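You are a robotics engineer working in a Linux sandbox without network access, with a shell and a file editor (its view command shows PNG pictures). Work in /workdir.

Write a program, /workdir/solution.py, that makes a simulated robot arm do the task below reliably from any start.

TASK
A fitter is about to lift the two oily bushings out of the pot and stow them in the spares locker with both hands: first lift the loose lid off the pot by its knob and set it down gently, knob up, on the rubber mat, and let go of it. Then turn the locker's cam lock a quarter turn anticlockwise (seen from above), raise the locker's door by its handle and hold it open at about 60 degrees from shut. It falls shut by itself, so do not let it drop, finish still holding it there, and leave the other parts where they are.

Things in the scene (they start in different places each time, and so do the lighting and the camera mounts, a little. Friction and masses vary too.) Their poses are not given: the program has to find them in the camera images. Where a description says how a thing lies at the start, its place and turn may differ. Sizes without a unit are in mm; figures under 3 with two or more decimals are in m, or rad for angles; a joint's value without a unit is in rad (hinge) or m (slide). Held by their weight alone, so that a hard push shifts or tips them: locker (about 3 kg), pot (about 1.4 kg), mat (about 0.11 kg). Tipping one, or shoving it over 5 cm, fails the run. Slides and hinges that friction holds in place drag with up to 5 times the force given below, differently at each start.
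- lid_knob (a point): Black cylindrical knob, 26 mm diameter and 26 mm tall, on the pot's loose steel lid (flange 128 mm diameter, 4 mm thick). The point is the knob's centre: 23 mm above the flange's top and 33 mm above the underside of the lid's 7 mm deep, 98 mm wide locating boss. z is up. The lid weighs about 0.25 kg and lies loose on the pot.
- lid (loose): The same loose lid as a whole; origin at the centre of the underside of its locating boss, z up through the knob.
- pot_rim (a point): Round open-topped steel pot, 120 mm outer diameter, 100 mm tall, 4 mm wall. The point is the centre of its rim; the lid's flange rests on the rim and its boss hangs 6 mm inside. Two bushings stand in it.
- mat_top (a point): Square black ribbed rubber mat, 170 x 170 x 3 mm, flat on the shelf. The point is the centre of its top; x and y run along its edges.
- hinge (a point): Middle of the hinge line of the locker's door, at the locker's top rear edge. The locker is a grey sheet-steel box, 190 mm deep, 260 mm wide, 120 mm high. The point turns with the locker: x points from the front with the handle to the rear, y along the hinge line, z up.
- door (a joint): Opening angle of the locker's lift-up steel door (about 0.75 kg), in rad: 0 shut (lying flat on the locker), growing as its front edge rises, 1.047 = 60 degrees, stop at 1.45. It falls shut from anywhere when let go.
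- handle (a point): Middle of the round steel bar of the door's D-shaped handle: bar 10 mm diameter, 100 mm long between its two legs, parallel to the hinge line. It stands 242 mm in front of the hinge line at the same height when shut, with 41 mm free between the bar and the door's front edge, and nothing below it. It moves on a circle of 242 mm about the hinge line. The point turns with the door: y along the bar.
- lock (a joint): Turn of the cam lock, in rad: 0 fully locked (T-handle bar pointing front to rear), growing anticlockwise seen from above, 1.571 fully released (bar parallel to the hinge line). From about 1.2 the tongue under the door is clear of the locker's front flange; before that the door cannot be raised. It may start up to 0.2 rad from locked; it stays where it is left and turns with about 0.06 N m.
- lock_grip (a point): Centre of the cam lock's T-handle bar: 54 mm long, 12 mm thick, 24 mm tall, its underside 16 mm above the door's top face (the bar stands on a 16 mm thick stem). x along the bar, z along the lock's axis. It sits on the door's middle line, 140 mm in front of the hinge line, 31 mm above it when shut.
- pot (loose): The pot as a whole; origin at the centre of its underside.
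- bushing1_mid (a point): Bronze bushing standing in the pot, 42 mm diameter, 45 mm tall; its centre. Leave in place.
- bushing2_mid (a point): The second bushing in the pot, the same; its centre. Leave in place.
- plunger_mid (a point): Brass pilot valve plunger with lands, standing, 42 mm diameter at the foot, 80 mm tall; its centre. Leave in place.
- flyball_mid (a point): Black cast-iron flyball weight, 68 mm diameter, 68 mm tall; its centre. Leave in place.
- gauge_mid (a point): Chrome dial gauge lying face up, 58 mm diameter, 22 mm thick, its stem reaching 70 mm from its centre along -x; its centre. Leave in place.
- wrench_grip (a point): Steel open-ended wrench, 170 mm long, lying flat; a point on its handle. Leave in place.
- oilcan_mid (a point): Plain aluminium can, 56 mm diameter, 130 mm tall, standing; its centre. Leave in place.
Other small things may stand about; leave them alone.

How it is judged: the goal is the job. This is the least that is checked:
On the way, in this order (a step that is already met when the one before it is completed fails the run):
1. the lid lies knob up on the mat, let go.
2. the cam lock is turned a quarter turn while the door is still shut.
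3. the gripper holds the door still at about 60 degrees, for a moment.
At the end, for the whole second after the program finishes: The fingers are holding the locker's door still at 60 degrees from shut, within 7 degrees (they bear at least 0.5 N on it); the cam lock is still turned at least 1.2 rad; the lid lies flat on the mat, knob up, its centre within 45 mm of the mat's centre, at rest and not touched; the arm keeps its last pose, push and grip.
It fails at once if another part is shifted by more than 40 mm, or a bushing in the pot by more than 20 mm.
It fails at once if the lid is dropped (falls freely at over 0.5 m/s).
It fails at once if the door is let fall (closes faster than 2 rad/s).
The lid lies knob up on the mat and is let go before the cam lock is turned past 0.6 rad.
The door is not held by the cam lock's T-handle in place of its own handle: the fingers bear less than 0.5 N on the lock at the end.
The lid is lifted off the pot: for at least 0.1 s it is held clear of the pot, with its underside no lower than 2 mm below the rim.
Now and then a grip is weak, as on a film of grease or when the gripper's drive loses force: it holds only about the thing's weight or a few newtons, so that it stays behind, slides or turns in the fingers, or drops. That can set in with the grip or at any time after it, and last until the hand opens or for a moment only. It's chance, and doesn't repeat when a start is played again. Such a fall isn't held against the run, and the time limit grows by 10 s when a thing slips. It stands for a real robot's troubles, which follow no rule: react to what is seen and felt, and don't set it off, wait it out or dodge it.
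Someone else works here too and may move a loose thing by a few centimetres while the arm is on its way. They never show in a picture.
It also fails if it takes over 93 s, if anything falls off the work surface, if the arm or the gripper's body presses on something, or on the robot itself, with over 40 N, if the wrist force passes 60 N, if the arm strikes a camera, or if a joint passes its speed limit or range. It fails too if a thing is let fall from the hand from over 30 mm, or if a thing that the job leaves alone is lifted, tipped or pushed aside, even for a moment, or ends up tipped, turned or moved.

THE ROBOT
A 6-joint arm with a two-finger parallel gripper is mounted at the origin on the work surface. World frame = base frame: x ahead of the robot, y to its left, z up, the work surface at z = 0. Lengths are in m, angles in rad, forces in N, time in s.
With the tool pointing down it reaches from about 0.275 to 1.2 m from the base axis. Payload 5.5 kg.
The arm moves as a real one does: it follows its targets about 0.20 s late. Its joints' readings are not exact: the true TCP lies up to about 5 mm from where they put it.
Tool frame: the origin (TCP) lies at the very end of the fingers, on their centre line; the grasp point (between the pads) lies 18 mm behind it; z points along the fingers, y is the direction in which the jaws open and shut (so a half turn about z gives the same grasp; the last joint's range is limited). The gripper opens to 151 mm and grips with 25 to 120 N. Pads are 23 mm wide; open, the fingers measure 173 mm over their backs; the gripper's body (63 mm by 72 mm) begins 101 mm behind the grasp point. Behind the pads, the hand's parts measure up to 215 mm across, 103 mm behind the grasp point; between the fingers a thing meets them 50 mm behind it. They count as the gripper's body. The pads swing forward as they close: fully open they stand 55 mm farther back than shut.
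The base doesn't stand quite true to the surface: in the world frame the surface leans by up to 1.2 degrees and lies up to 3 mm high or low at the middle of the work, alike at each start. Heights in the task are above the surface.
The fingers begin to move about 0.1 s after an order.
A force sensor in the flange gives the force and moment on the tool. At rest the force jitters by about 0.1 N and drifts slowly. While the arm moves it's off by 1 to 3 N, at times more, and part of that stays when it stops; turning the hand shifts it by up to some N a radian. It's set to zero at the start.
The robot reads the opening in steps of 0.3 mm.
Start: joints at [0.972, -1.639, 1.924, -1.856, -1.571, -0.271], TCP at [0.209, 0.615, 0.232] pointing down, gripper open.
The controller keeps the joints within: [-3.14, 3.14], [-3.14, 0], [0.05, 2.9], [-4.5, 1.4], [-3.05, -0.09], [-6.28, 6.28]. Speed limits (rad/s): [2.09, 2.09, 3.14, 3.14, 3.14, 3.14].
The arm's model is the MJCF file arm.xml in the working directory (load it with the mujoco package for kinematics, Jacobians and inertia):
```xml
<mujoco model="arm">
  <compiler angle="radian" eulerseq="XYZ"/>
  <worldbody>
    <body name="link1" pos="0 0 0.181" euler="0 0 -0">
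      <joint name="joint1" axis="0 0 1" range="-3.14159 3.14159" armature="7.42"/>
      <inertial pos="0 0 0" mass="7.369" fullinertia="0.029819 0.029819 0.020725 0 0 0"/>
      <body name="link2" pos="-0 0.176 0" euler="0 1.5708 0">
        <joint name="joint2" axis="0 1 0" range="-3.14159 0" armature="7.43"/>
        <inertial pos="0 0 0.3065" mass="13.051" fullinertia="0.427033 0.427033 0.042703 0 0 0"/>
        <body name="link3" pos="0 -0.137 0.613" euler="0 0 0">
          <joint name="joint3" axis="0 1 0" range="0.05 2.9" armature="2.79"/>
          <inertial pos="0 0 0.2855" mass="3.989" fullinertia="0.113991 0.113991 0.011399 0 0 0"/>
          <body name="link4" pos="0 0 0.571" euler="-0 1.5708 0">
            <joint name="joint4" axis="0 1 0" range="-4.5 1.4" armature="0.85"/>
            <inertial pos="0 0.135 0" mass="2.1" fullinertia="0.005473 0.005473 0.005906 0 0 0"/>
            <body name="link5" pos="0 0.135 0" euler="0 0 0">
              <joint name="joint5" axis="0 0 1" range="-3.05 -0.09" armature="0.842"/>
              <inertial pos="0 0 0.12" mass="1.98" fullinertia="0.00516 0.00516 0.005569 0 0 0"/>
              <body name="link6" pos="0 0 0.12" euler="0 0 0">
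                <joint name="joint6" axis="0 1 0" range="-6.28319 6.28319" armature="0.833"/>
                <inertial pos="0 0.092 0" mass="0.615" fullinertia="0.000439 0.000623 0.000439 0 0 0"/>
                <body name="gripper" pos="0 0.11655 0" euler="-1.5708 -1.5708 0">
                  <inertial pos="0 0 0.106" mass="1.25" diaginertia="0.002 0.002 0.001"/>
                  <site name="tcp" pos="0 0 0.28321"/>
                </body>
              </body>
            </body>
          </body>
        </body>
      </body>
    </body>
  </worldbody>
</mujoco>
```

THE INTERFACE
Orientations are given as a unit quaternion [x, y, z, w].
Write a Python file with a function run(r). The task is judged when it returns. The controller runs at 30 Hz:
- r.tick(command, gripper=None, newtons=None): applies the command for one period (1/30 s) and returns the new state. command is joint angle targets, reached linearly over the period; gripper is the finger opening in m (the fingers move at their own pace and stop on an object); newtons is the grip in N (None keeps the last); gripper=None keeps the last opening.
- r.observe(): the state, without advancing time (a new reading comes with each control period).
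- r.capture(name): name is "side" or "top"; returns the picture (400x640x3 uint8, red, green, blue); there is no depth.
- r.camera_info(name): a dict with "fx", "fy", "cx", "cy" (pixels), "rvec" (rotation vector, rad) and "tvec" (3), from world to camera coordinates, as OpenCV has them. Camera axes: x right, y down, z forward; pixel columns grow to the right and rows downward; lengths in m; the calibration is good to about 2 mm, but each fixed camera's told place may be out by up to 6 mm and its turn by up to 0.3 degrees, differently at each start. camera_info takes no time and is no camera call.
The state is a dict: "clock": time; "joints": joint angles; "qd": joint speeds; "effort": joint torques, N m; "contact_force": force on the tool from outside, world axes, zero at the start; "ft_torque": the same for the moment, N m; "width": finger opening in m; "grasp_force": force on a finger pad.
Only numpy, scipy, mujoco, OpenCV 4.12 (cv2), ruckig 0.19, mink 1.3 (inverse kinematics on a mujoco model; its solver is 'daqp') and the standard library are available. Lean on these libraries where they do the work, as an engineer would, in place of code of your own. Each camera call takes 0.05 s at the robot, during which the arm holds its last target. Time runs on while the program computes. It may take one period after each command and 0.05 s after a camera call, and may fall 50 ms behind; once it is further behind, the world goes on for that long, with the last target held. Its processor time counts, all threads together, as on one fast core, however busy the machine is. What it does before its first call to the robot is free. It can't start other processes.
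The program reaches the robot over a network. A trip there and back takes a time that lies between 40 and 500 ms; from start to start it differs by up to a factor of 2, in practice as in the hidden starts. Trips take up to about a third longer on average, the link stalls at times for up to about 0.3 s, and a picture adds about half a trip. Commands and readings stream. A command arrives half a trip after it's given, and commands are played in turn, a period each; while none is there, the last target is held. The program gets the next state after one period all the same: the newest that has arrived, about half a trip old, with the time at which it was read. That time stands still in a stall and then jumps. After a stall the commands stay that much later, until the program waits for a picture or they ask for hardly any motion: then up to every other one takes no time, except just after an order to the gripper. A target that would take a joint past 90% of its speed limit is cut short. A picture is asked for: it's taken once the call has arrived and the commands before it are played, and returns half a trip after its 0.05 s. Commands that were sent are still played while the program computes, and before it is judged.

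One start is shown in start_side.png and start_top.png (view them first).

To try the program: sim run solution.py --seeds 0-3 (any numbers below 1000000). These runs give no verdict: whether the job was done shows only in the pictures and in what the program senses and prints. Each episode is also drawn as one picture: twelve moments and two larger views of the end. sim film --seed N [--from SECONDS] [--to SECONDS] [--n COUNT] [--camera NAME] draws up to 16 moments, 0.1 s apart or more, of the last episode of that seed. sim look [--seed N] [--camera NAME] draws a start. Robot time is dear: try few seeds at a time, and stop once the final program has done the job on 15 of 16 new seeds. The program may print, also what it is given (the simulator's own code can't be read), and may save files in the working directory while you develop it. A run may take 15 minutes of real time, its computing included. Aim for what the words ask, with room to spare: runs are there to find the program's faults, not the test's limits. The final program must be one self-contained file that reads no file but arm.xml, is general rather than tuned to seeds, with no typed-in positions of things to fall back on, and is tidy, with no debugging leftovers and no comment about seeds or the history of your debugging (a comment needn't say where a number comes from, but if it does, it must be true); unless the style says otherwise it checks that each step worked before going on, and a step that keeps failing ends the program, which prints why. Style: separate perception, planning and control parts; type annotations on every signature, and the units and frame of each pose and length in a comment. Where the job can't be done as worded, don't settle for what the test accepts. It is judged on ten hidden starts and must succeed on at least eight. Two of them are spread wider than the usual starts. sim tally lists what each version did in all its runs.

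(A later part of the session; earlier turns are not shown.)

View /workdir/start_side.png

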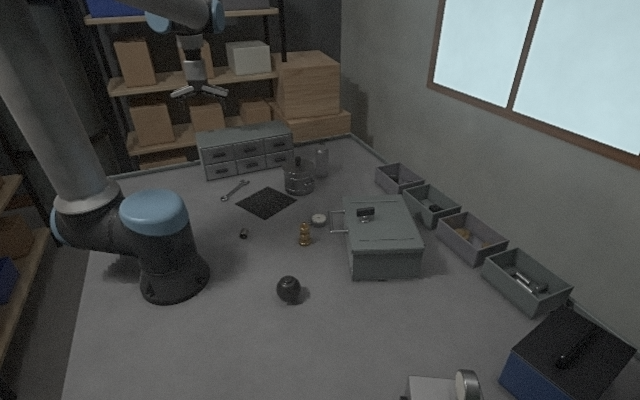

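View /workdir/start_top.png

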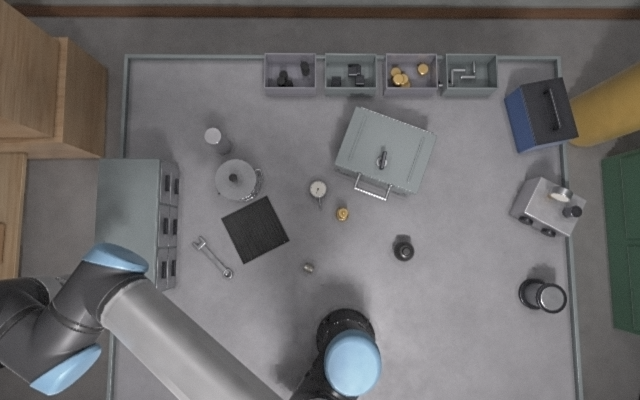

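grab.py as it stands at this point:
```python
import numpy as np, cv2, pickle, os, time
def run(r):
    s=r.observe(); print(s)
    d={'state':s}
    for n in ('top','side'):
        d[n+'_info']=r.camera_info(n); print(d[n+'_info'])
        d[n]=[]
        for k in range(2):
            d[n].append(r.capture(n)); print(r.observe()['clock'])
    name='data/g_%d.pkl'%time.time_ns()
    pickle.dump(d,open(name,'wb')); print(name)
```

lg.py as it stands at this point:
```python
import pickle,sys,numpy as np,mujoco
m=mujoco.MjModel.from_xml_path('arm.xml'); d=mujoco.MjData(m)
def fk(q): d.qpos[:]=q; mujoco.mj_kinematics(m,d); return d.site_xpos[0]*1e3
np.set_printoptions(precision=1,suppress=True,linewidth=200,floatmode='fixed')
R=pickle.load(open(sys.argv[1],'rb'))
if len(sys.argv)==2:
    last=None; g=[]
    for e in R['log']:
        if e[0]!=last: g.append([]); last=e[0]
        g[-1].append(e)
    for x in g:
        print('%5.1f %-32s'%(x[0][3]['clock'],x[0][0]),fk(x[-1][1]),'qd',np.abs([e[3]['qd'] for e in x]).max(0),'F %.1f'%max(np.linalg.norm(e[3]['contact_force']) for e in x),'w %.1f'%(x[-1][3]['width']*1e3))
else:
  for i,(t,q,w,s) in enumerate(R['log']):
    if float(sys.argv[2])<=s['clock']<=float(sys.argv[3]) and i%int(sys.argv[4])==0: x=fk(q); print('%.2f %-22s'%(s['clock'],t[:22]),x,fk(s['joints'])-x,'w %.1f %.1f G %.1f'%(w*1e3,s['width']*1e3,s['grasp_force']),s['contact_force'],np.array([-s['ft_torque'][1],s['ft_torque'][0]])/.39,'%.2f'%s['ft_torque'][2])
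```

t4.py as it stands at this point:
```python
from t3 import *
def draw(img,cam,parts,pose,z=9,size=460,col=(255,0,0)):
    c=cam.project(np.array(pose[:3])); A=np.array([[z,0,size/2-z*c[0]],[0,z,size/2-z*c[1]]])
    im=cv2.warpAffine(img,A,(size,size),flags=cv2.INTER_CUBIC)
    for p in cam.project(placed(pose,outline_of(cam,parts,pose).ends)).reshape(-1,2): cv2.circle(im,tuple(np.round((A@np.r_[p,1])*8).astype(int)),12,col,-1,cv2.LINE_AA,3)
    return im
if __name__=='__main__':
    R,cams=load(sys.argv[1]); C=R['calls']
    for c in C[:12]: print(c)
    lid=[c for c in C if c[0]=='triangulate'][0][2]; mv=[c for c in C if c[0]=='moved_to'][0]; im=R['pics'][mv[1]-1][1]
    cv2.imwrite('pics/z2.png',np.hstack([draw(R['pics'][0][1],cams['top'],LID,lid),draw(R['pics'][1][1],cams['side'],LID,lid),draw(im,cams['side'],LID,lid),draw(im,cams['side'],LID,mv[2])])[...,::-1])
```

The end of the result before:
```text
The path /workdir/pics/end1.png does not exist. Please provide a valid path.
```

```bash
cd /workdir; cat > grab.py <<'E'
import pickle, time
def run(r):
    d={}
    for n in ('top','side'): d[n+'_info']=r.camera_info(n); d[n]=[r.capture(n)]
    name='data/g_%d.pkl'%time.time_ns(); pickle.dump(d,open(name,'wb')); print(name)
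E
sim run grab.py --seeds 214-215 | grep data; sim run grab.py --seeds 300-347 | grep -c data; cat solution.py devtail.py > dev.py; sim run dev.py --seeds 208; f=$(ls -t data/r_* | head -1); python lg.py $f 15.5 18.2 2
```

View /workdir/pics/film_70_208.png

```text
    data/g_1799227638574107449.pkl
    data/g_1799227638410059813.pkl
48
seed 208: stopped at 18.27 s: the force at the wrist passed 60 N (18.27 s, 0.54 s of it while the program computed)
  peaks (forces smoothed over 0.04 s; joint_speed as a share of its limit): {'wrist_N': 62.0, 'joint_speed': 0.38}
  printed:
             find_fingertips [174.3394 136.5851] [0.25 1.25] (0.02s)
             find_fingertips [318.7025 134.9671] [ 1.25 -0.5 ] (0.02s)
             disagreement 0.0009810497835454797  (0.05s)
             triangulate [0.5393 0.311  0.1348 0.0016]  (0.04s)
             triangulate [ 0.7234 -0.6625 -0.0009  0.1961]  (0.03s)
             moved_to None  (0.05s)
             grip 10.8s True shift mm [ 0.0417 -0.037   0.5   ] w 24.0 F 29.8
             lid_sag 0.005000000000000001  (0.00s)
             moved_to None  (0.08s)
    data/r_7752073487.pkl
seed 208 drawn, picture: /workdir/pics/film_121_208.png
1 run
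15.50 move/carry             [ 698.8 -532.4  170.0] [-23.1 122.5  -1.1] w 0.0 24.0 G 32.3 [  0.4   4.0 -10.1] [0.9 3.4] -0.18
15.57 move/carry             [ 701.9 -548.8  170.0] [-22.7 120.5  -1.1] w 0.0 24.0 G 32.3 [-1.4  5.1 -7.8] [1.0 3.3] -0.16
15.64 move/carry             [ 705.0 -565.2  170.0] [-22.7 120.4  -1.1] w 0.0 24.0 G 32.3 [-0.2  2.5 -9.4] [1.0 3.3] -0.19
15.71 move/carry             [ 708.1 -581.6  170.0] [-22.2 120.8  -0.9] w 0.0 24.0 G 35.9 [ 4.4 11.0 -5.2] [7.3 9.2] -0.66
15.78 move/carry             [ 711.2 -597.8  170.0] [-21.8 117.7  -0.4] w 0.0 24.0 G 32.4 [-0.1  0.6 -2.2] [0.1 0.2] -0.00
15.82 move/carry             [ 714.1 -613.1  170.0] [-23.2 124.5  -0.2] w 0.0 24.0 G 32.4 [-0.2 -0.5 -3.3] [-0.1 -0.4] 0.00
15.91 move/carry             [ 716.6 -626.6  170.0] [-21.5 115.4  -0.1] w 0.0 24.0 G 32.4 [-0.1  0.9 -2.7] [ 0.0 -0.2] 0.01
15.97 move/carry             [ 718.7 -637.9  170.0] [-20.5 110.3  -0.1] w 0.0 24.0 G 32.4 [-0.2 -0.3 -4.3] [ 0.0 -0.2] -0.00
16.04 move/carry             [ 720.5 -647.0  170.0] [-19.2 103.1  -0.1] w 0.0 24.0 G 32.4 [-0.4 -1.1 -3.0] [ 0.1 -0.1] -0.01
16.11 move/carry             [ 721.8 -654.0  170.0] [-17.4  93.7  -0.1] w 0.0 24.0 G 32.4 [-0.9 -0.8 -1.2] [ 0.0 -0.1] -0.00
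16.17 move/carry             [ 722.7 -658.8  170.0] [-15.6  84.2  -0.1] w 0.0 24.0 G 32.4 [ 0.7  0.7 -1.1] [ 0.0 -0.3] 0.00
16.24 move/carry             [ 723.2 -661.4  170.0] [-12.8  68.9  -0.1] w 0.0 24.0 G 32.4 [-1.3 -1.1 -1.4] [ 0.1 -0.4] -0.01
16.30 move/carry             [ 723.4 -662.4  170.0] [-10.5  56.8  -0.2] w 0.0 24.0 G 32.4 [ 0.9  1.4 -1.2] [ 0.1 -0.5] -0.01
16.38 move/carry             [ 723.4 -662.5  170.0] [-7.8 41.7 -0.2] w 0.0 24.0 G 32.4 [ 0.6 -0.1 -3.4] [ 0.2 -0.6] 0.01
16.44 settle/carry           [ 723.4 -662.5  170.0] [-5.6 30.1 -0.3] w 0.0 24.0 G 32.4 [ 0.2 -1.5 -4.7] [ 0.1 -0.7] 0.01
16.50 settle/carry           [ 723.4 -662.5  170.0] [-4.1 21.6 -0.4] w 0.0 24.0 G 32.4 [-0.3 -0.6 -3.8] [ 0.1 -0.7] 0.00
16.57 settle/carry           [ 723.4 -662.5  170.0] [-2.6 13.0 -0.5] w 0.0 24.0 G 32.4 [ 0.2 -0.9 -3.7] [ 0.1 -0.7] -0.01
16.64 settle/carry           [ 723.4 -662.5  170.0] [-1.6  7.7 -0.5] w 0.0 24.0 G 32.4 [ 0.8 -0.5 -2.4] [ 0.1 -0.7] 0.00
16.70 settle/carry           [ 723.4 -662.5  170.0] [-1.0  4.6 -0.5] w 0.0 24.0 G 32.4 [ 0.6 -0.6 -2.5] [ 0.1 -0.5] -0.00
16.77 settle/carry           [ 723.4 -662.5  170.0] [-0.6  2.3 -0.5] w 0.0 24.0 G 32.4 [ 0.2 -0.0 -2.6] [ 0.1 -0.4] 0.00
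16.82 settle/carry           [ 723.4 -662.5  170.0] [-0.4  1.4 -0.5] w 0.0 24.0 G 32.4 [ 0.4 -0.0 -2.5] [ 0.0 -0.3] -0.00
16.91 settle/carry           [ 723.4 -662.5  170.0] [-0.3  0.7 -0.5] w 0.0 24.0 G 32.4 [-0.1  0.4 -2.6] [ 0.0 -0.2] -0.01
16.98 settle/carry           [ 723.4 -662.5  170.0] [-0.2  0.5 -0.5] w 0.0 24.0 G 32.4 [ 0.2  0.4 -3.0] [-0.0 -0.2] -0.00
17.04 settle/carry           [ 723.4 -662.5  170.0] [-0.2  0.3 -0.5] w 0.0 24.0 G 32.4 [ 0.2  0.0 -2.8] [ 0.0 -0.2] 0.00
17.11 settle/carry           [ 723.4 -662.5  170.0] [-0.2  0.3 -0.4] w 0.0 24.0 G 32.4 [ 0.3  0.5 -2.8] [ 0.0 -0.2] 0.00
17.51 move/carry             [ 723.4 -662.5  169.9] [-0.2  0.2 -0.3] w 0.0 24.0 G 32.4 [ 0.1  0.4 -2.6] [ 0.0 -0.2] -0.00
17.57 move/carry             [ 723.4 -662.5  168.8] [-0.1  0.2  0.7] w 0.0 24.0 G 32.4 [ 0.0  0.2 -2.5] [ 0.0 -0.2] -0.01
17.64 move/carry             [ 723.4 -662.5  166.0] [-0.1  0.2  3.6] w 0.0 24.0 G 32.4 [-0.0  0.5 -2.5] [ 0.1 -0.1] -0.01
17.69 move/carry             [ 723.4 -662.5  161.0] [-0.2  0.2  8.5] w 0.0 24.0 G 32.4 [ 0.1  0.2 -2.7] [ 0.0 -0.2] -0.01
17.77 move/carry             [ 723.4 -662.5  153.8] [-0.1  0.2 15.7] w 0.0 24.0 G 32.4 [ 0.1  0.3 -2.4] [ 0.0 -0.2] -0.00
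17.84 move/carry             [ 723.4 -662.5  144.9] [-0.1  0.1 24.4] w 0.0 24.0 G 32.4 [ 0.3  0.2 -2.1] [ 0.0 -0.2] -0.00
17.91 move/carry             [ 723.4 -662.5  135.0] [-0.1  0.1 33.1] w 0.0 24.0 G 32.4 [ 0.4  0.2 -2.1] [-0.0 -0.2] -0.01
17.98 move/carry             [ 723.4 -662.5  125.0] [-0.1  0.0 40.3] w 0.0 24.0 G 32.4 [ 0.6 -0.4 -1.6] [ 0.0 -0.1] -0.00
18.04 move/carry             [ 723.4 -662.5  115.0] [-0.0  0.0 46.8] w 0.0 24.0 G 32.4 [ 0.4  0.1 -0.8] [ 0.0 -0.1] -0.01
18.11 move/carry             [ 723.4 -662.5  105.0] [ 0.0  0.0 51.3] w 0.0 24.0 G 33.2 [1.0 4.0 3.2] [0.8 3.3] -0.03
18.18 move/carry             [ 723.4 -662.5   95.0] [ 0.4 -0.4 55.2] w 0.0 24.0 G 33.1 [0.9 2.3 8.7] [0.2 1.0] 0.02
```

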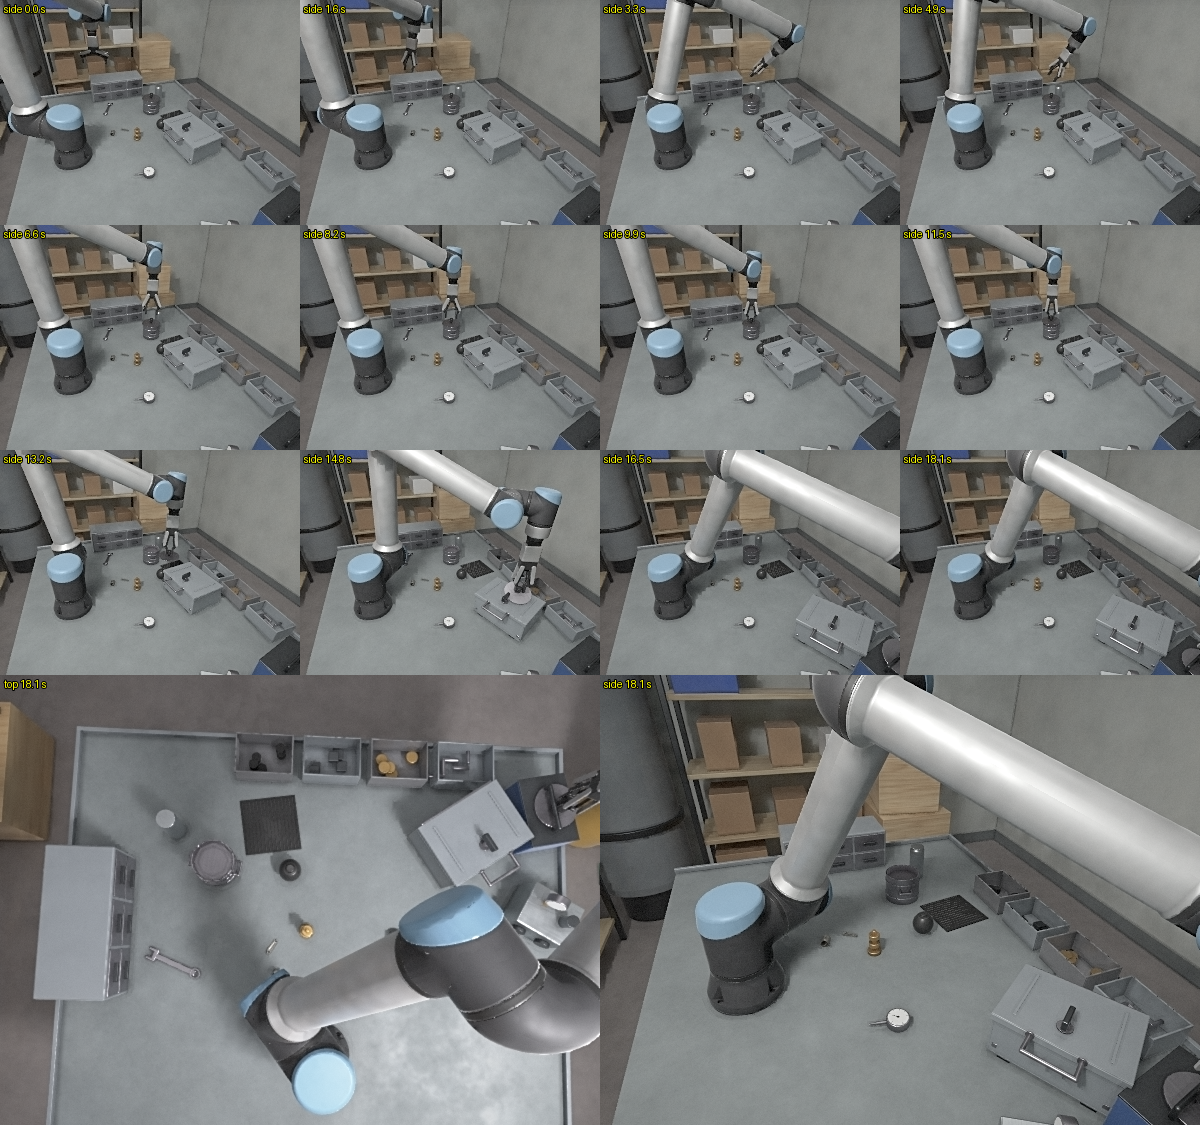

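```bash
cd /workdir; cat > t10.py <<'E'
from t4 import *
import glob,time
from multiprocessing import Pool
out=[]
def req(f,l,n):
    b=strongest(f,9); o=[x.support for x in b if np.linalg.norm((x.placement-b[0].placement)[:2])>.06]
    out.append((b[0].support,o[0] if o else 0)); return b[0].placement
S.require=req
def one(f):
    out.clear(); cv2.setNumThreads(1); d=pickle.load(open(f,'rb'))
    if 'pics' in d: d={'top':[d['pics'][0][1]],'side':[d['pics'][1][1]],'top_info':d['info'][0],'side_info':d['info'][1]}
    V=[View(Camera(d[n+'_info']),d[n][0]) for n in('top','side')]
    t=time.process_time(); m=find_mat(V[0]); t=time.process_time()-t; l=find_lid(*V,[.127]); k=find_locker(*V,.1)
    im=d['top'][0].copy()
    for M,p in((MAT,m),(LID,l),((PLATE,HANDLE),k)):
        for e in V[0].camera.project(placed(p,outline_of(V[0].camera,M,p).ends)): cv2.line(im,*[tuple(x) for x in e.round().astype(int)],(255,0,0))
    return np.r_[np.ravel(out),m[:2],l[:2],k[[0,1,3]],t],im[70:290,160:600]
if __name__=='__main__':
    F=sorted(glob.glob('data/g_*'))+sorted(glob.glob('old/r_*'))[::2]+['data/r_7752073487.pkl']; G=Pool(4).map(one,F); O=np.array([g[0] for g in G]); np.set_printoptions(precision=2)
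    print(len(O),'min',O.min(0),'\n   max',O.max(0))
    mg=(O[:,0:6:2]-O[:,1:6:2]).min(1); k=np.argsort(np.minimum(mg,O[:,0:6:2].min(1)-.4))[:12]
    for i in k: print(i,O[i])
    cv2.imwrite('pics/z1.png',np.vstack([np.hstack([G[i][1] for i in k[j:j+4]]) for j in(0,4,8)])[...,::-1])
E
OMP_NUM_THREADS=1 python t10.py
```

View /workdir/pics/z1.png

```text
75 min [ 0.15 -0.03  0.61  0.18  0.54  0.23  0.31 -0.66  0.31  0.11  0.43 -0.35 -0.67  0.07] 
   max [ 0.93  0.51  0.95  0.48  0.87  0.48  0.89  0.39  0.69  0.37  0.59 -0.07  0.68  0.13]
9 [ 0.15  0.13  0.73  0.35  0.7   0.27  0.89  0.15  0.53  0.2   0.47 -0.14  0.56  0.09]
8 [ 0.37  0.35  0.88  0.38  0.79  0.36  0.88  0.19  0.52  0.26  0.48 -0.3  -0.11  0.09]
74 [ 0.48  0.39  0.72  0.3   0.74  0.28  0.72 -0.66  0.54  0.31  0.57 -0.12  0.17  0.11]
45 [ 0.92  0.03  0.72  0.3   0.54  0.33  0.39  0.21  0.54  0.14  0.48 -0.33 -0.16  0.09]
64 [ 0.92  0.03  0.66  0.38  0.54  0.38  0.55  0.17  0.55  0.36  0.56 -0.19  0.06  0.09]
12 [ 0.87 -0.02  0.82  0.37  0.58  0.32  0.61  0.23  0.41  0.23  0.5  -0.14 -0.36  0.09]
14 [ 0.77  0.07  0.61  0.34  0.67  0.32  0.58  0.3   0.38  0.31  0.51 -0.08  0.24  0.1 ]
70 [ 0.89  0.08  0.62  0.4   0.74  0.4   0.66  0.16  0.42  0.34  0.47 -0.22 -0.02  0.09]
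68 [ 0.89  0.18  0.63  0.4   0.77  0.31  0.44  0.11  0.69  0.19  0.46 -0.28 -0.61  0.11]
19 [ 0.91  0.21  0.74  0.42  0.63  0.32  0.35  0.29  0.56  0.26  0.5  -0.25  0.24  0.09]
28 [ 0.86  0.19  0.81  0.31  0.65  0.35  0.41  0.21  0.56  0.27  0.48 -0.22 -0.67  0.09]
46 [ 0.88  0.06  0.83  0.33  0.65  0.37  0.59  0.15  0.42  0.31  0.5  -0.26 -0.26  0.09]
```

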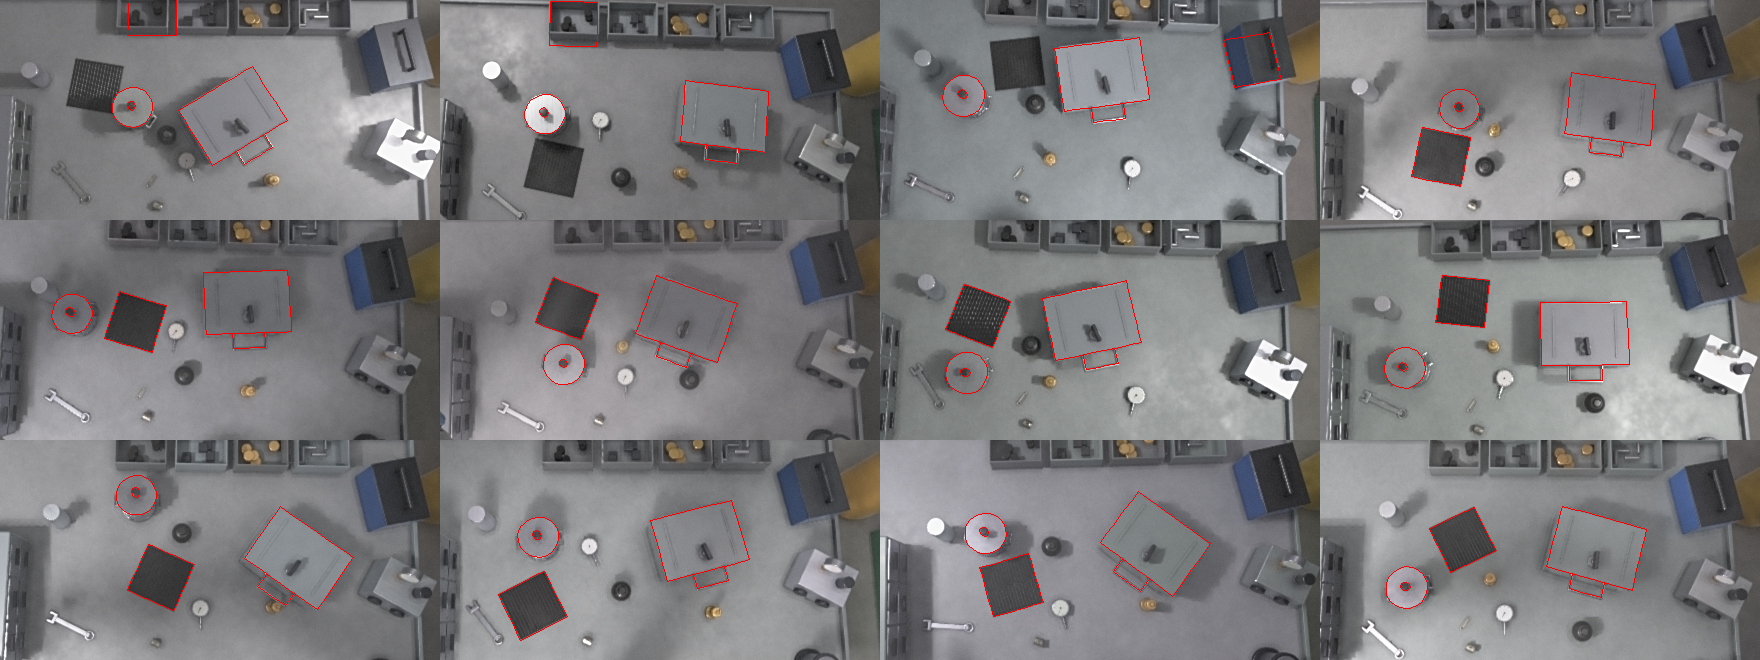

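```bash
cd /workdir && cat -n solution.py | sed -n 1,480p
```

```bash
cd /workdir && cat -n solution.py | sed -n 480,1000p
```

```bash
cd /workdir && cat t10.py; cat devtail.py; ls data | head -100; ls
```

```text
     1	"""Put the pot's lid on the mat, release the locker's cam lock and hold its door open.
     2	
     3	Units are m, rad, N and s. Unless a comment says otherwise, poses and lengths are in the
     4	world frame (the arm's base frame); image positions are in pixels (column, row). A Pose is
     5	that of the tool frame (origin at the TCP, z along the fingers, y along the jaws' travel).
     6	
     7	Perception fits outlines of the known shapes to the pictures, after correcting both cameras
     8	from sightings of the fingertips. Planning turns the found poses into hand poses. Control
     9	moves the arm and yields to what it feels. The job at the end ties the three together.
    10	"""
    11	from __future__ import annotations
    12	
    13	from dataclasses import dataclass, replace
    14	from enum import IntEnum
    15	from typing import Any, Callable, Iterator, Sequence
    16	
    17	import cv2
    18	import mink
    19	import mujoco
    20	import numpy as np
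    21	import ruckig
    22	from scipy.optimize import least_squares
    23	from scipy.spatial.transform import Rotation
    24	
    25	Array = np.ndarray
    26	UP = np.array([0.0, 0.0, 1.0])
    27	
    28	# Sizes of the things, m.
    29	KNOB_SIZE = 0.026            # diameter and height
    30	KNOB_OVER_FLANGE = 0.023     # knob's centre above the flange's top
    31	KNOB_OVER_BOSS = 0.033       # knob's centre above the lid's underside
    32	KNOB_ON_POT = 0.127          # knob's centre above the work surface, lid on the pot
    33	FLANGE_RADIUS = 0.064
    34	MAT_SIDE, MAT_HEIGHT = 0.170, 0.003
    35	TBAR_SIZE = np.array([0.054, 0.012, 0.024])
    36	TBAR_HEIGHT = 0.151          # T-bar's centre above the work surface
    37	HANDLE_DIAMETER = 0.010
    38	DOOR_RADIUS = 0.242          # hinge line to handle
    39	# Locker frame: origin at the T-bar's centre with the door shut, x to the rear, z up; m.
    40	HINGE = np.array([0.140, 0.0, -0.031])
    41	DOOR_TOP = -0.028
    42	# Goals, rad.
    43	LOCK_RELEASED = np.pi / 2
    44	DOOR_OPEN = np.pi / 3
    45	
    46	
    47	class StepFailed(Exception):
    48	    """A step of the job cannot be completed; the message says why."""
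    49	
    50	
    51	# ======================================================================================
    52	# Perception
    53	# A placement is an array [x, y, z, yaw]: a thing's origin (m) and turn about z (rad), world.
    54	# ======================================================================================
    55	
    56	Sighting = tuple[Array, Array]   # a point (m, world) and the pixel it was seen at
    57	
    58	
    59	class Camera:
    60	    """Pinhole camera whose told pose is corrected by sightings of known world points."""
    61	
    62	    TURN_SIGMA, SHIFT_SIGMA, PIXEL_SIGMA = 0.003, 0.004, 0.35  # rad, m, px
    63	
    64	    def __init__(self, info: dict[str, Any]) -> None:
    65	        self.matrix = np.array([[info["fx"], 0, info["cx"]], [0, info["fy"], info["cy"]], [0, 0, 1.0]])
    66	        self.told_turn = Rotation.from_rotvec(info["rvec"])                 # world to camera
    67	        self.told_centre = -self.told_turn.inv().apply(np.array(info["tvec"]))  # m, world
    68	        self._correct(np.zeros(6))
    69	
    70	    def _correct(self, error: Array) -> None:
    71	        """Apply a correction: turn (3) and shift (3), in units of their sigmas."""
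    72	        turn = Rotation.from_rotvec(error[:3] * self.TURN_SIGMA) * self.told_turn
    73	        self.projection = self.matrix @ turn.as_matrix()
    74	        self.centre = self.told_centre + error[3:] * self.SHIFT_SIGMA
    75	
    76	    def calibrate(self, sightings: Sequence[Sighting]) -> None:
    77	        """Refit the pose, near the told one, to all the sightings."""
    78	        points = np.array([point for point, _ in sightings])
    79	        pixels = np.array([pixel for _, pixel in sightings])
    80	
    81	        def residuals(error: Array) -> Array:
    82	            self._correct(error)
    83	            return np.r_[(self.project(points) - pixels).ravel() / self.PIXEL_SIGMA, error]
    84	
    85	        self._correct(least_squares(residuals, np.zeros(6)).x)
    86	
    87	    def project(self, points: Array) -> Array:
    88	        """Pixels of points (m, world)."""
    89	        rays = (points - self.centre) @ self.projection.T
    90	        return rays[..., :2] / rays[..., 2:]
    91	
    92	    def at_height(self, pixels: Array, z: float) -> Array:
    93	        """Points (m, world) where the rays through the pixels reach height z (m)."""
    94	        rays = np.c_[pixels, np.ones(len(pixels))] @ np.linalg.inv(self.projection).T
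    95	        return self.centre + rays * (z - self.centre[2]) / rays[:, 2:]
    96	
    97	
    98	class View:
    99	    """A picture as log brightness, in which contrasts depend little on the lighting."""
   100	
   101	    def __init__(self, camera: Camera, picture: Array) -> None:
   102	        self.camera = camera
   103	        floor = 0.4 * float(np.median(picture[::4, ::4])) + 1.0
   104	        self.image = cv2.GaussianBlur(np.log(picture.astype(np.float32) + floor), (0, 0), 0.6)
   105	
   106	    def sample(self, pixels: Array) -> Array:
   107	        """Colours at an array of pixel positions."""
   108	        rows = pixels.astype(np.float32).reshape(len(pixels), -1, 2)
   109	        colours = cv2.remap(self.image, rows, None, cv2.INTER_LINEAR, borderMode=cv2.BORDER_REPLICATE)
   110	        return colours.reshape(pixels.shape[:-1] + (3,))
   111	
   112	
   113	class Edge(IntEnum):
   114	    """How a part's outline shows in a picture."""
   115	    STEP = 0   # any change of colour
   116	    DARK = 1   # darker inside than outside
   117	    LINE = 2   # thin bright line
   118	
   119	
   120	CLEAR_CONTRAST = np.array([0.04, 0.12, 0.04])  # log contrast that counts half, for each Edge
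   121	
   122	
   123	@dataclass(frozen=True)
   124	class Part:
   125	    """A convex solid, or for Edge.LINE a polyline."""
   126	    vertices: Array        # m, the thing's frame
   127	    edge: Edge
   128	    weight: float
   129	    piece: float           # px, length of the pieces its outline is cut into
   130	
   131	
   132	@dataclass(frozen=True)
   133	class Outline:
   134	    """Short pieces of a thing's outline as one camera sees it."""
   135	    ends: Array      # (pieces, 2, 3), m, the thing's frame
   136	    edges: Array
   137	    weights: Array
   138	
   139	
   140	@dataclass(frozen=True)
   141	class Found:
   142	    """A placement (m and rad, world) and the share of the outline that supports it."""
   143	    placement: Array
   144	    support: float
   145	
   146	
   147	Shape = Sequence[Part]
   148	
   149	
   150	def placed(placement: Array, points: Array) -> Array:
   151	    """Points (m, the thing's frame) in the world frame, for one placement or a batch."""
   152	    shape = placement.shape[:-1] + (1,) * (points.ndim - 1)
   153	    x, y, z, yaw = (placement[..., i].reshape(shape) for i in range(4))
   154	    cos, sin = np.cos(yaw), np.sin(yaw)
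   155	    return np.stack([x + cos * points[..., 0] - sin * points[..., 1],
   156	                     y + sin * points[..., 0] + cos * points[..., 1], z + points[..., 2]], -1)
   157	
   158	
   159	def offset_by(placement: Array, shifts: Array) -> Array:
   160	    """A batch of placements: `placement` moved by each of the shifts (m, world)."""
   161	    return placement + np.c_[shifts, np.zeros(len(shifts))]
   162	
   163	
   164	def block(xs: Sequence[float], ys: Sequence[float], zs: Sequence[float]) -> Array:
   165	    """All points (m) with these coordinates: the corners of a box, or a grid."""
   166	    return np.array([[x, y, z] for x in xs for y in ys for z in zs])
   167	
   168	
   169	def cylinder(radius: float, zs: Sequence[float]) -> Array:
   170	    """Points (m) on circles about the z axis."""
   171	    angles = np.linspace(0, 2 * np.pi, 36, endpoint=False)
   172	    return np.array([[radius * np.cos(a), radius * np.sin(a), z] for z in zs for a in angles])
   173	
   174	
   175	def tbar(lock: float) -> Part:
   176	    """The T-bar in the locker frame, with the lock turned by `lock` (rad)."""
   177	    corners = block(*[(-size / 2, size / 2) for size in TBAR_SIZE])
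   178	    return Part(placed(np.array([0, 0, 0, lock]), corners), Edge.DARK, 2.0, 6.0)
   179	
   180	
   181	# Lid frame: origin at the knob's centre. Mat frame: origin at the centre of its top.
   182	# The knob's dark patch looks about 1 mm smaller all round than the knob is.
   183	LID = (Part(cylinder(0.012, (-0.012, 0.012)), Edge.DARK, 2.0, 3.0),
   184	       Part(cylinder(FLANGE_RADIUS, (-KNOB_OVER_FLANGE,)), Edge.STEP, 1.0, 5.0))
   185	MAT = (Part(block((-MAT_SIDE / 2, MAT_SIDE / 2), (-MAT_SIDE / 2, MAT_SIDE / 2), (0,)), Edge.DARK, 1.0, 10.0),)
   186	# The door's top face, the door with its skirt (sizes as measured in pictures) and its handle, locker frame.
   187	PLATE = Part(block((-0.056, 0.142), (-0.134, 0.134), (DOOR_TOP,)), Edge.STEP, 1.0, 12.0)
   188	SKIRT = Part(block((-0.056, 0.142), (-0.134, 0.134), (DOOR_TOP - 0.015, DOOR_TOP)), Edge.STEP, 0.5, 12.0)
   189	HANDLE = Part(HINGE + [[-0.198, -0.05, 0], [-DOOR_RADIUS, -0.05, 0], [-DOOR_RADIUS, 0.05, 0], [-0.198, 0.05, 0]],
   190	              Edge.LINE, 2.0, 8.0)
   191	# The middles of the flange, the mat (crossing its ribs) and the door are plain: edges there speak against a fit.
   192	PLAIN_LID = (*LID, Part(cylinder(0.045, (-KNOB_OVER_FLANGE,)), Edge.STEP, -1.5, 5.0))
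   193	PLAIN_MAT = (*MAT, Part(0.07 * np.array([[1, 0, 0], [0, 1, 0], [-1, 0, 0], [0, -1, 0]]), Edge.STEP, -0.8, 10.0))
   194	PLAIN_DOOR = (PLATE, HANDLE, Part(block((0.06, 0.115), (-0.06, 0.06), (DOOR_TOP,)), Edge.STEP, -2.0, 12.0))
   195	# The shut fingertips (their size is as measured in pictures), tool frame.
   196	FINGERTIPS = block((-0.0095, 0.0095), (-0.008, 0.008), (-0.034, 0.0))
   197	
   198	
   199	def locker_shape(lock: float) -> Shape:
   200	    """The shut door in the locker frame, with the lock turned by `lock` (rad)."""
   201	    return replace(PLATE, weight=0.5), SKIRT, HANDLE, tbar(lock)
   202	
   203	
   204	def outline_of(camera: Camera, shape: Shape, placement: Array) -> Outline:
   205	    """Cut the silhouettes of a shape's parts into short pieces."""
   206	    ends, edges, weights = [], [], []
   207	    for part in shape:
   208	        pixels = camera.project(placed(placement, part.vertices))
   209	        chain = np.arange(len(pixels))
   210	        if part.edge != Edge.LINE:
   211	            hull = cv2.convexHull(pixels.astype(np.float32), returnPoints=False).ravel()
   212	            chain = np.r_[hull, hull[0]]
   213	        arc = np.r_[0, np.cumsum(np.linalg.norm(np.diff(pixels[chain], axis=0), axis=1))]
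   214	        corners = arc if len(pixels) <= 8 else arc[[0, -1]]
   215	        cuts = np.unique(np.concatenate([np.linspace(a, b, int(np.ceil((b - a) / part.piece)) + 1)
   216	                                         for a, b in zip(corners, corners[1:])]))
   217	        points = np.stack([np.interp(cuts, arc, part.vertices[chain, i]) for i in range(3)], -1)
   218	        ends.append(np.stack([points[:-1], points[1:]], 1))
   219	        edges.append(np.full(len(cuts) - 1, part.edge))
   220	        weights.append(part.weight * np.diff(cuts))
   221	    return Outline(np.concatenate(ends), np.concatenate(edges), np.concatenate(weights))
   222	
   223	
   224	def contrast_across(view: View, ends: Array, edges: Array, reach: float, step: float) -> tuple[Array, Array, Array]:
   225	    """Contrast at offsets up to `reach` across each piece (all px): contrasts, offsets, normals."""
   226	    along = ends[..., 1, :] - ends[..., 0, :]
   227	    normals = along[..., ::-1] * [1, -1] / (np.linalg.norm(along, axis=-1, keepdims=True) + 1e-9)
   228	    one = round(1 / step)
   229	    count = round(reach / step) + 2 * one
   230	    offsets = np.arange(-count, count + 1) * step
   231	    stations = ends[..., :1, :] + along[..., None, :] * np.array([[1 / 6], [1 / 2], [5 / 6]])
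   232	    profile = view.sample(stations[..., None, :] + normals[..., None, None, :] * offsets[:, None]).mean(-3)
   233	    slope = profile[..., 3 * one:-one, :] - profile[..., one:-3 * one, :]
   234	    ridge = profile[..., 2 * one:-2 * one, :] - (profile[..., 4 * one:, :] + profile[..., :-4 * one, :]) / 2
   235	    contrast = np.choose(edges[:, None], [np.sqrt((slope ** 2).mean(-1)), slope.mean(-1), ridge.mean(-1)])
   236	    return np.maximum(contrast, 0), offsets[2 * one:-2 * one], normals
   237	
   238	
   239	def clarity(contrast: Array, edges: Array) -> Array:
   240	    """How clearly each piece shows, from 0 to 1."""
   241	    return contrast ** 2 / (contrast ** 2 + CLEAR_CONTRAST[edges] ** 2)
   242	
   243	
   244	def support(view: View, outline: Outline, placements: Array, reach: float = 0.0) -> Array:
   245	    """Share of the outline that shows within `reach` (px), for each placement."""
   246	    ends = view.camera.project(placed(placements, outline.ends))
   247	    contrast = contrast_across(view, ends, outline.edges, reach, 1.0)[0].max(-1)
   248	    return clarity(contrast, outline.edges) @ outline.weights / np.maximum(outline.weights, 0).sum()
   249	
   250	
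   251	def rate(views: Sequence[View], shape: Shape, placement: Array) -> Found:
   252	    """A placement with its mean support in the views."""
   253	    shares = [support(view, outline_of(view.camera, shape, placement), placement) for view in views]
   254	    return Found(placement, float(np.mean(shares)))
   255	
   256	
   257	def match_edges(view: View, shape: Shape, placement: Array, reach: float) -> tuple[Array, Array, Array, Array]:
   258	    """Pair outline points (m, the thing's frame) with edges nearby: points, pixels, normals, weights."""
   259	    outline = outline_of(view.camera, shape, placement)
   260	    ends = view.camera.project(placed(placement, outline.ends))
   261	    contrast, offsets, normals = contrast_across(view, ends, outline.edges, reach, 0.5)
   262	    inner = contrast[:, 1:-1]
   263	    merit = (inner >= contrast[:, :-2]) * (inner > contrast[:, 2:]) * np.sqrt(inner)
   264	    merit = merit * np.exp(-0.5 * (offsets[1:-1] / (0.6 * reach)) ** 2)
   265	    best = merit.argmax(1) + 1
   266	    before, peak, after = (contrast[np.arange(len(best)), best + k] for k in (-1, 0, 1))
   267	    shift = offsets[best] + np.clip(0.25 * (before - after) / np.minimum(before - 2 * peak + after, -1e-9), -1, 1)
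   268	    weights = outline.weights * clarity(peak, outline.edges) * (merit.max(1) > 0)
   269	    return outline.ends.mean(1), ends.mean(1) + normals * shift[:, None], normals, weights
   270	
   271	
   272	def refine(views: Sequence[View], shape: Shape, start: Array, xy: float, z: float = 0.0, yaw: float = 0.0,
   273	           reaches: Sequence[float] = (3.0, 2.0, 2.0)) -> Found:
   274	    """Fit a placement to the edges within `reaches` (px, one round each) of `start`.
   275	
   276	    xy, z (m) and yaw (rad) say how far `start` may be out; 0 keeps that part fixed.
   277	    """
   278	    sigma = np.array([xy, xy, z, yaw])
   279	    basis = np.diag(sigma)[sigma > 0]
   280	    change = np.zeros(len(basis))
   281	    for reach in reaches:
   282	        matches = [match_edges(view, shape, start + change @ basis, reach) for view in views]
   283	
   284	        def residuals(trial: Array) -> Array:
   285	            parts = [trial]
   286	            for view, (points, pixels, normals, weights) in zip(views, matches):
   287	                seen = view.camera.project(placed(start + trial @ basis, points))
   288	                miss = ((seen - pixels) * normals).sum(1) / (0.3 * reach)
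   289	                parts.append(np.sign(miss) * np.sqrt(0.2 * weights * np.log1p(miss ** 2)))
   290	            return np.concatenate(parts)
   291	
   292	        change = least_squares(residuals, change, max_nfev=6).x
   293	    return rate(views, shape, start + change @ basis)
   294	
   295	
   296	def search(view: View, shape: Shape, start: Array, radius: float, pitch: float = 0.003) -> Found:
   297	    """Best fit in one view on a grid (`radius`, `pitch`: m) around `start`, at the same height."""
   298	    steps = np.arange(-radius, radius + pitch / 2, pitch)
   299	    trials = offset_by(start, block(steps, steps, (0,)))
   300	    best = trials[support(view, outline_of(view.camera, shape, start), trials).argmax()]
   301	    return refine([view], shape, best, xy=0.005, yaw=0.05)
   302	
   303	
   304	def best_turn(view: View, shape: Shape, position: Array, yaws: Array, reach: float) -> Found:
   305	    """Roughly the best of the yaws (rad) for a shape at `position` (m, world)."""
   306	    trials = np.c_[np.tile(position, (len(yaws), 1)), yaws]
   307	    shares = support(view, outline_of(view.camera, shape, trials[len(trials) // 2]), trials, reach)
   308	    return Found(trials[shares.argmax()], float(shares.max()))
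   309	
   310	
   311	def dark_spots(view: View, z: float, size: float, count: int) -> Array:
   312	    """The darkest spots of about `size` (px), as points (m, world) at height z within the arm's reach."""
   313	    grey = view.image.mean(2)
   314	    depth = cv2.GaussianBlur(grey, (0, 0), 2 * size) - cv2.GaussianBlur(grey, (0, 0), size)
   315	    rows, columns = np.nonzero((depth == cv2.dilate(depth, np.ones((9, 9), np.uint8))) & (depth > 0.02))
   316	    points = view.camera.at_height(np.c_[columns, rows], z)
   317	    distance = np.hypot(points[:, 0], points[:, 1])
   318	    usable = (distance > 0.2) & (distance < 1.0) & (points[:, 0] > 0)
   319	    return points[usable][np.argsort(-depth[rows, columns][usable])[:count]]
   320	
   321	
   322	def strongest(fits: Sequence[Found], count: int) -> list[Found]:
   323	    """The best supported fits, best first."""
   324	    return sorted(fits, key=lambda fit: -fit.support)[:count]
   325	
   326	
   327	def require(fits: Sequence[Found], least: float, name: str) -> Array:
   328	    """Placement of the best fit, which must have at least the given support."""
   329	    best = strongest(fits, 1)
   330	    if not best or best[0].support < least:
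   331	        raise StepFailed(f"the {name} is not to be seen")
   332	    return best[0].placement
   333	
   334	
   335	def find_lid(top: View, side: View, heights: Sequence[float]) -> Array:
   336	    """Placement of the lid, its knob being near one of the heights (m)."""
   337	    fits = []
   338	    for z in heights:
   339	        spots = [np.r_[spot, 0] for spot in dark_spots(top, z, 2.4, 150)]
   340	        rough = [Found(p, float(support(top, outline_of(top.camera, PLAIN_LID, p), p, 1.0))) for p in spots]
   341	        fits += [rate([top], PLAIN_LID, search(top, LID, fit.placement, 0.004, 0.002).placement)
   342	                 for fit in strongest(rough, 4)]
   343	    both = [Found(fit.placement, 0.7 * fit.support + 0.3 * search(side, LID, fit.placement, 0.024).support)
   344	            for fit in strongest(fits, 3)]
   345	    return require(both, 0.45, "lid")
   346	
   347	
   348	def find_mat(top: View, last: Array | None = None) -> Array:
   349	    """Placement of the mat; one that may be partly covered is looked for around its `last` placement."""
   350	    if last is None:
   351	        spots = dark_spots(top, MAT_HEIGHT, 12.0, 8)
   352	    else:
   353	        steps = np.arange(-0.075, 0.08, 0.015)
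   354	        spots = last[:3] + block(steps, steps, (0,))
   355	    rough = [best_turn(top, MAT, spot, np.arange(0, np.pi / 2, 0.1), 5.0) for spot in spots]
   356	    fits = [refine([top], MAT, fit.placement, xy=0.03, yaw=0.3, reaches=(8.0, 6.0, 4.0, 2.0))
   357	            for fit in strongest(rough, 4)]
   358	    if last is None:
   359	        fits = [rate([top], PLAIN_MAT, fit.placement) for fit in fits]
   360	    return require(fits, 0.45, "mat")
   361	
   362	
   363	def find_locker(top: View, side: View, lock: float) -> Array:
   364	    """Placement of the shut locker, its lock near `lock` (rad) and its handle on the arm's side."""
   365	    shape = locker_shape(lock)
   366	    fits = []
   367	    for first, second, count in ((top, side, 60), (side, top, 20)):
   368	        rough = [best_turn(first, PLAIN_DOOR, spot, np.arctan2(spot[1], spot[0]) + np.arange(-1.6, 1.6, 0.08), 3.0)
   369	                 for spot in dark_spots(first, TBAR_HEIGHT, 5.0, count)]
   370	        for fit in strongest(rough, 2):
   371	            one = search(first, shape, fit.placement, 0.012, 0.004)
   372	            other = search(second, shape, one.placement, 0.032, 0.004)
   373	            fits.append(Found((one if first is top else other).placement, (one.support + other.support) / 2))
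   374	    return require(fits, 0.45, "locker")
   375	
   376	
   377	def triangulate(top: View, side: View, shape: Shape, rough: Array) -> Array:
   378	    """Placement from both corrected cameras, starting from the placement `rough`."""
   379	    start = search(top, shape, rough, 0.015).placement
   380	    ray = (start[:3] - top.camera.centre) / (start[2] - top.camera.centre[2])
   381	    rises = np.arange(-0.02, 0.0201, 0.002)   # m
   382	    trials = offset_by(start, np.outer(rises, ray))
   383	    shares = support(side, outline_of(side.camera, shape, start), trials) - 0.01 * (rises / 0.008) ** 2
   384	    return refine([top, side], shape, trials[shares.argmax()], xy=0.01, z=0.008, yaw=0.05).placement
   385	
   386	
   387	def disagreement(top: View, side: View, shape: Shape, rough: Array) -> float:
   388	    """By how much (m) the two cameras' lines of sight to a thing miss each other."""
   389	    from_top = search(top, shape, rough, 0.03, 0.004).placement
   390	    from_side = search(side, shape, from_top, 0.044, 0.004).placement
   391	    across = np.cross(from_top[:3] - top.camera.centre, from_side[:3] - side.camera.centre)
   392	    return float(abs((from_top - from_side)[:3] @ across) / np.linalg.norm(across))
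   393	
   394	
   395	def moved_to(now: View, earlier: View, shape: Shape, placement: Array) -> Array | None:
   396	    """Rough new placement of a thing that has left `placement` since the earlier view, else None."""
   397	    here = refine([earlier], shape, placement, xy=0.002, yaw=0.01, reaches=(2.0,)).placement
   398	    there = search(now, shape, placement, 0.06, 0.004).placement
   399	    # Other edges can fit well by chance, but then they do so in both pictures.
   400	    gain, old_gain = (rate([view], shape, there).support - rate([view], shape, here).support for view in (now, earlier))
   401	    far = np.linalg.norm((there - here)[:2]) > 0.01
   402	    return there if far and gain > 0.0 and gain - old_gain > 0.2 else None
   403	
   404	
   405	def lock_angle(views: Sequence[View], locker: Array) -> float:
   406	    """Turn of the cam lock (rad) on a locker at the given placement."""
   407	    angles = np.arange(-0.1, 1.8, 0.04)
   408	    shares = [refine(views, [tbar(angle)], locker, xy=0.001, z=0.001, reaches=(2.0,)).support for angle in angles]
   409	    return float(angles[np.argmax(shares)])
   410	
   411	
   412	def lid_sag(side: View, knob: Array) -> float:
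   413	    """How far (m) the held lid hangs below the place `knob` (m, world) where it was gripped."""
   414	    sags = np.arange(-0.004, 0.026, 0.001)
   415	    trials = offset_by(np.r_[knob, 0], -np.outer(sags, UP))
   416	    return float(sags[support(side, outline_of(side.camera, LID[1:], trials[0]), trials).argmax()])
   417	
   418	
   419	def find_fingertips(view: View, backdrop: View, hand: Pose) -> Array | None:
   420	    """Pixel of the TCP, from the shut fingertips in front of a known backdrop; None if they don't show."""
   421	    camera = view.camera
   422	    whole = outline_of(camera, [Part(hand.turn.apply(FINGERTIPS), Edge.DARK, 1.0, 3.0)], np.r_[hand.position, 0])
   423	    free = hand.turn.inv().apply(whole.ends.mean(1))[:, 2] > -0.024   # farther back the linkage joins on
   424	    ends, edges, weights = whole.ends[free], whole.edges[free], whole.weights[free] / whole.weights[free].sum()
   425	    shifts = np.mgrid[-7:7.1:0.25, -7:7.1:0.25].reshape(2, -1).T
   426	    contrast = contrast_across(view, camera.project(hand.position + ends) + shifts[:, None, None], edges, 0.0, 1.0)[0]
   427	
   428	    def darkening(points: Array) -> Array:
   429	        """How much darker than the backdrop the points (m, tool frame) are, for each shift."""
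   430	        pixels = camera.project(hand.position + hand.turn.apply(points)) + shifts[:, None]
   431	        return (backdrop.sample(pixels) - view.sample(pixels)).mean((1, 2))
   432	
   433	    # The hand ends at the tips: they hide the backdrop, and just ahead of them nothing does.
   434	    ending = darkening(block((0,), (0,), (-0.004, -0.010))) - darkening(block((0,), (0,), (0.014, 0.020, 0.026)))
   435	    merit = np.sqrt(contrast[..., 0]) @ weights - 0.001 * (shifts ** 2).sum(1)
   436	    best = np.where(ending > 0.6 * ending.max(), merit, -np.inf).argmax()
   437	    if ending[best] < 0.08 or clarity(contrast[best, :, 0], edges) @ weights < 0.4:
   438	        return None
   439	    return camera.project(hand.position) + shifts[best]
   440	
   441	
   442	def backdrop_clutter(view: View, points: Array) -> Array:
   443	    """How unfit the picture behind each point (m, world) is as a backdrop for dark fingers."""
   444	    patch = np.mgrid[-10:11:2, -10:11:2].reshape(2, -1).T
   445	    grey = view.sample(view.camera.project(points)[:, None] + patch).mean(-1)
   446	    return np.ptp(grey, axis=1) + np.maximum(np.median(view.image[::4, ::4]) + 0.1 - grey.min(1), 0)
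   447	
   448	
   449	# ======================================================================================
   450	# Planning
   451	# ======================================================================================
   452	
   453	PERIOD = 1 / 30          # s, of the controller
   454	TRAVEL_HEIGHT = 0.198    # m, TCP height that clears everything on the work surface
   455	CARRY_HEIGHT = 0.150     # m, the carried lid's underside
   456	KNOB_DEPTH = 0.013       # m, TCP below the knob's centre
   457	LID_DROP = KNOB_OVER_BOSS - KNOB_DEPTH   # m, the held lid's underside below the TCP
   458	TBAR_DEPTH = 0.008       # m, TCP below the T-bar's centre
   459	HANDLE_DEPTH = 0.021     # m, TCP below the handle's axis
   460	PAD_TWIST = 0.035        # rad, extra turn of the hand, as the T-bar lags in the soft pads
   461	HOVER = 0.025            # m, TCP above the top of a thing before going down to it
   462	SIGHTING_HEIGHT = 0.20   # m, TCP
   463	# Leaning the fingers this way (rotation vector, rad, world) takes the wrist out of both cameras' way.
   464	SIGHTING_LEAN = 0.7 * np.array([np.sin(np.radians(140)), -np.cos(np.radians(140)), 0.0])
   465	
   466	
   467	@dataclass(frozen=True)
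   468	class Pose:
   469	    """Pose of the tool frame."""
   470	    position: Array   # m, world
   471	    turn: Rotation    # tool to world
   472	
   473	    def shifted(self, shift: Array) -> Pose:
   474	        """The pose moved by `shift` (m, world)."""
   475	        return replace(self, position=self.position + shift)
   476	
   477	    def at_height(self, z: float) -> Pose:
   478	        """The pose moved to height z (m, world)."""
   479	        return self.shifted((z - self.position[2]) * UP)
   480
```

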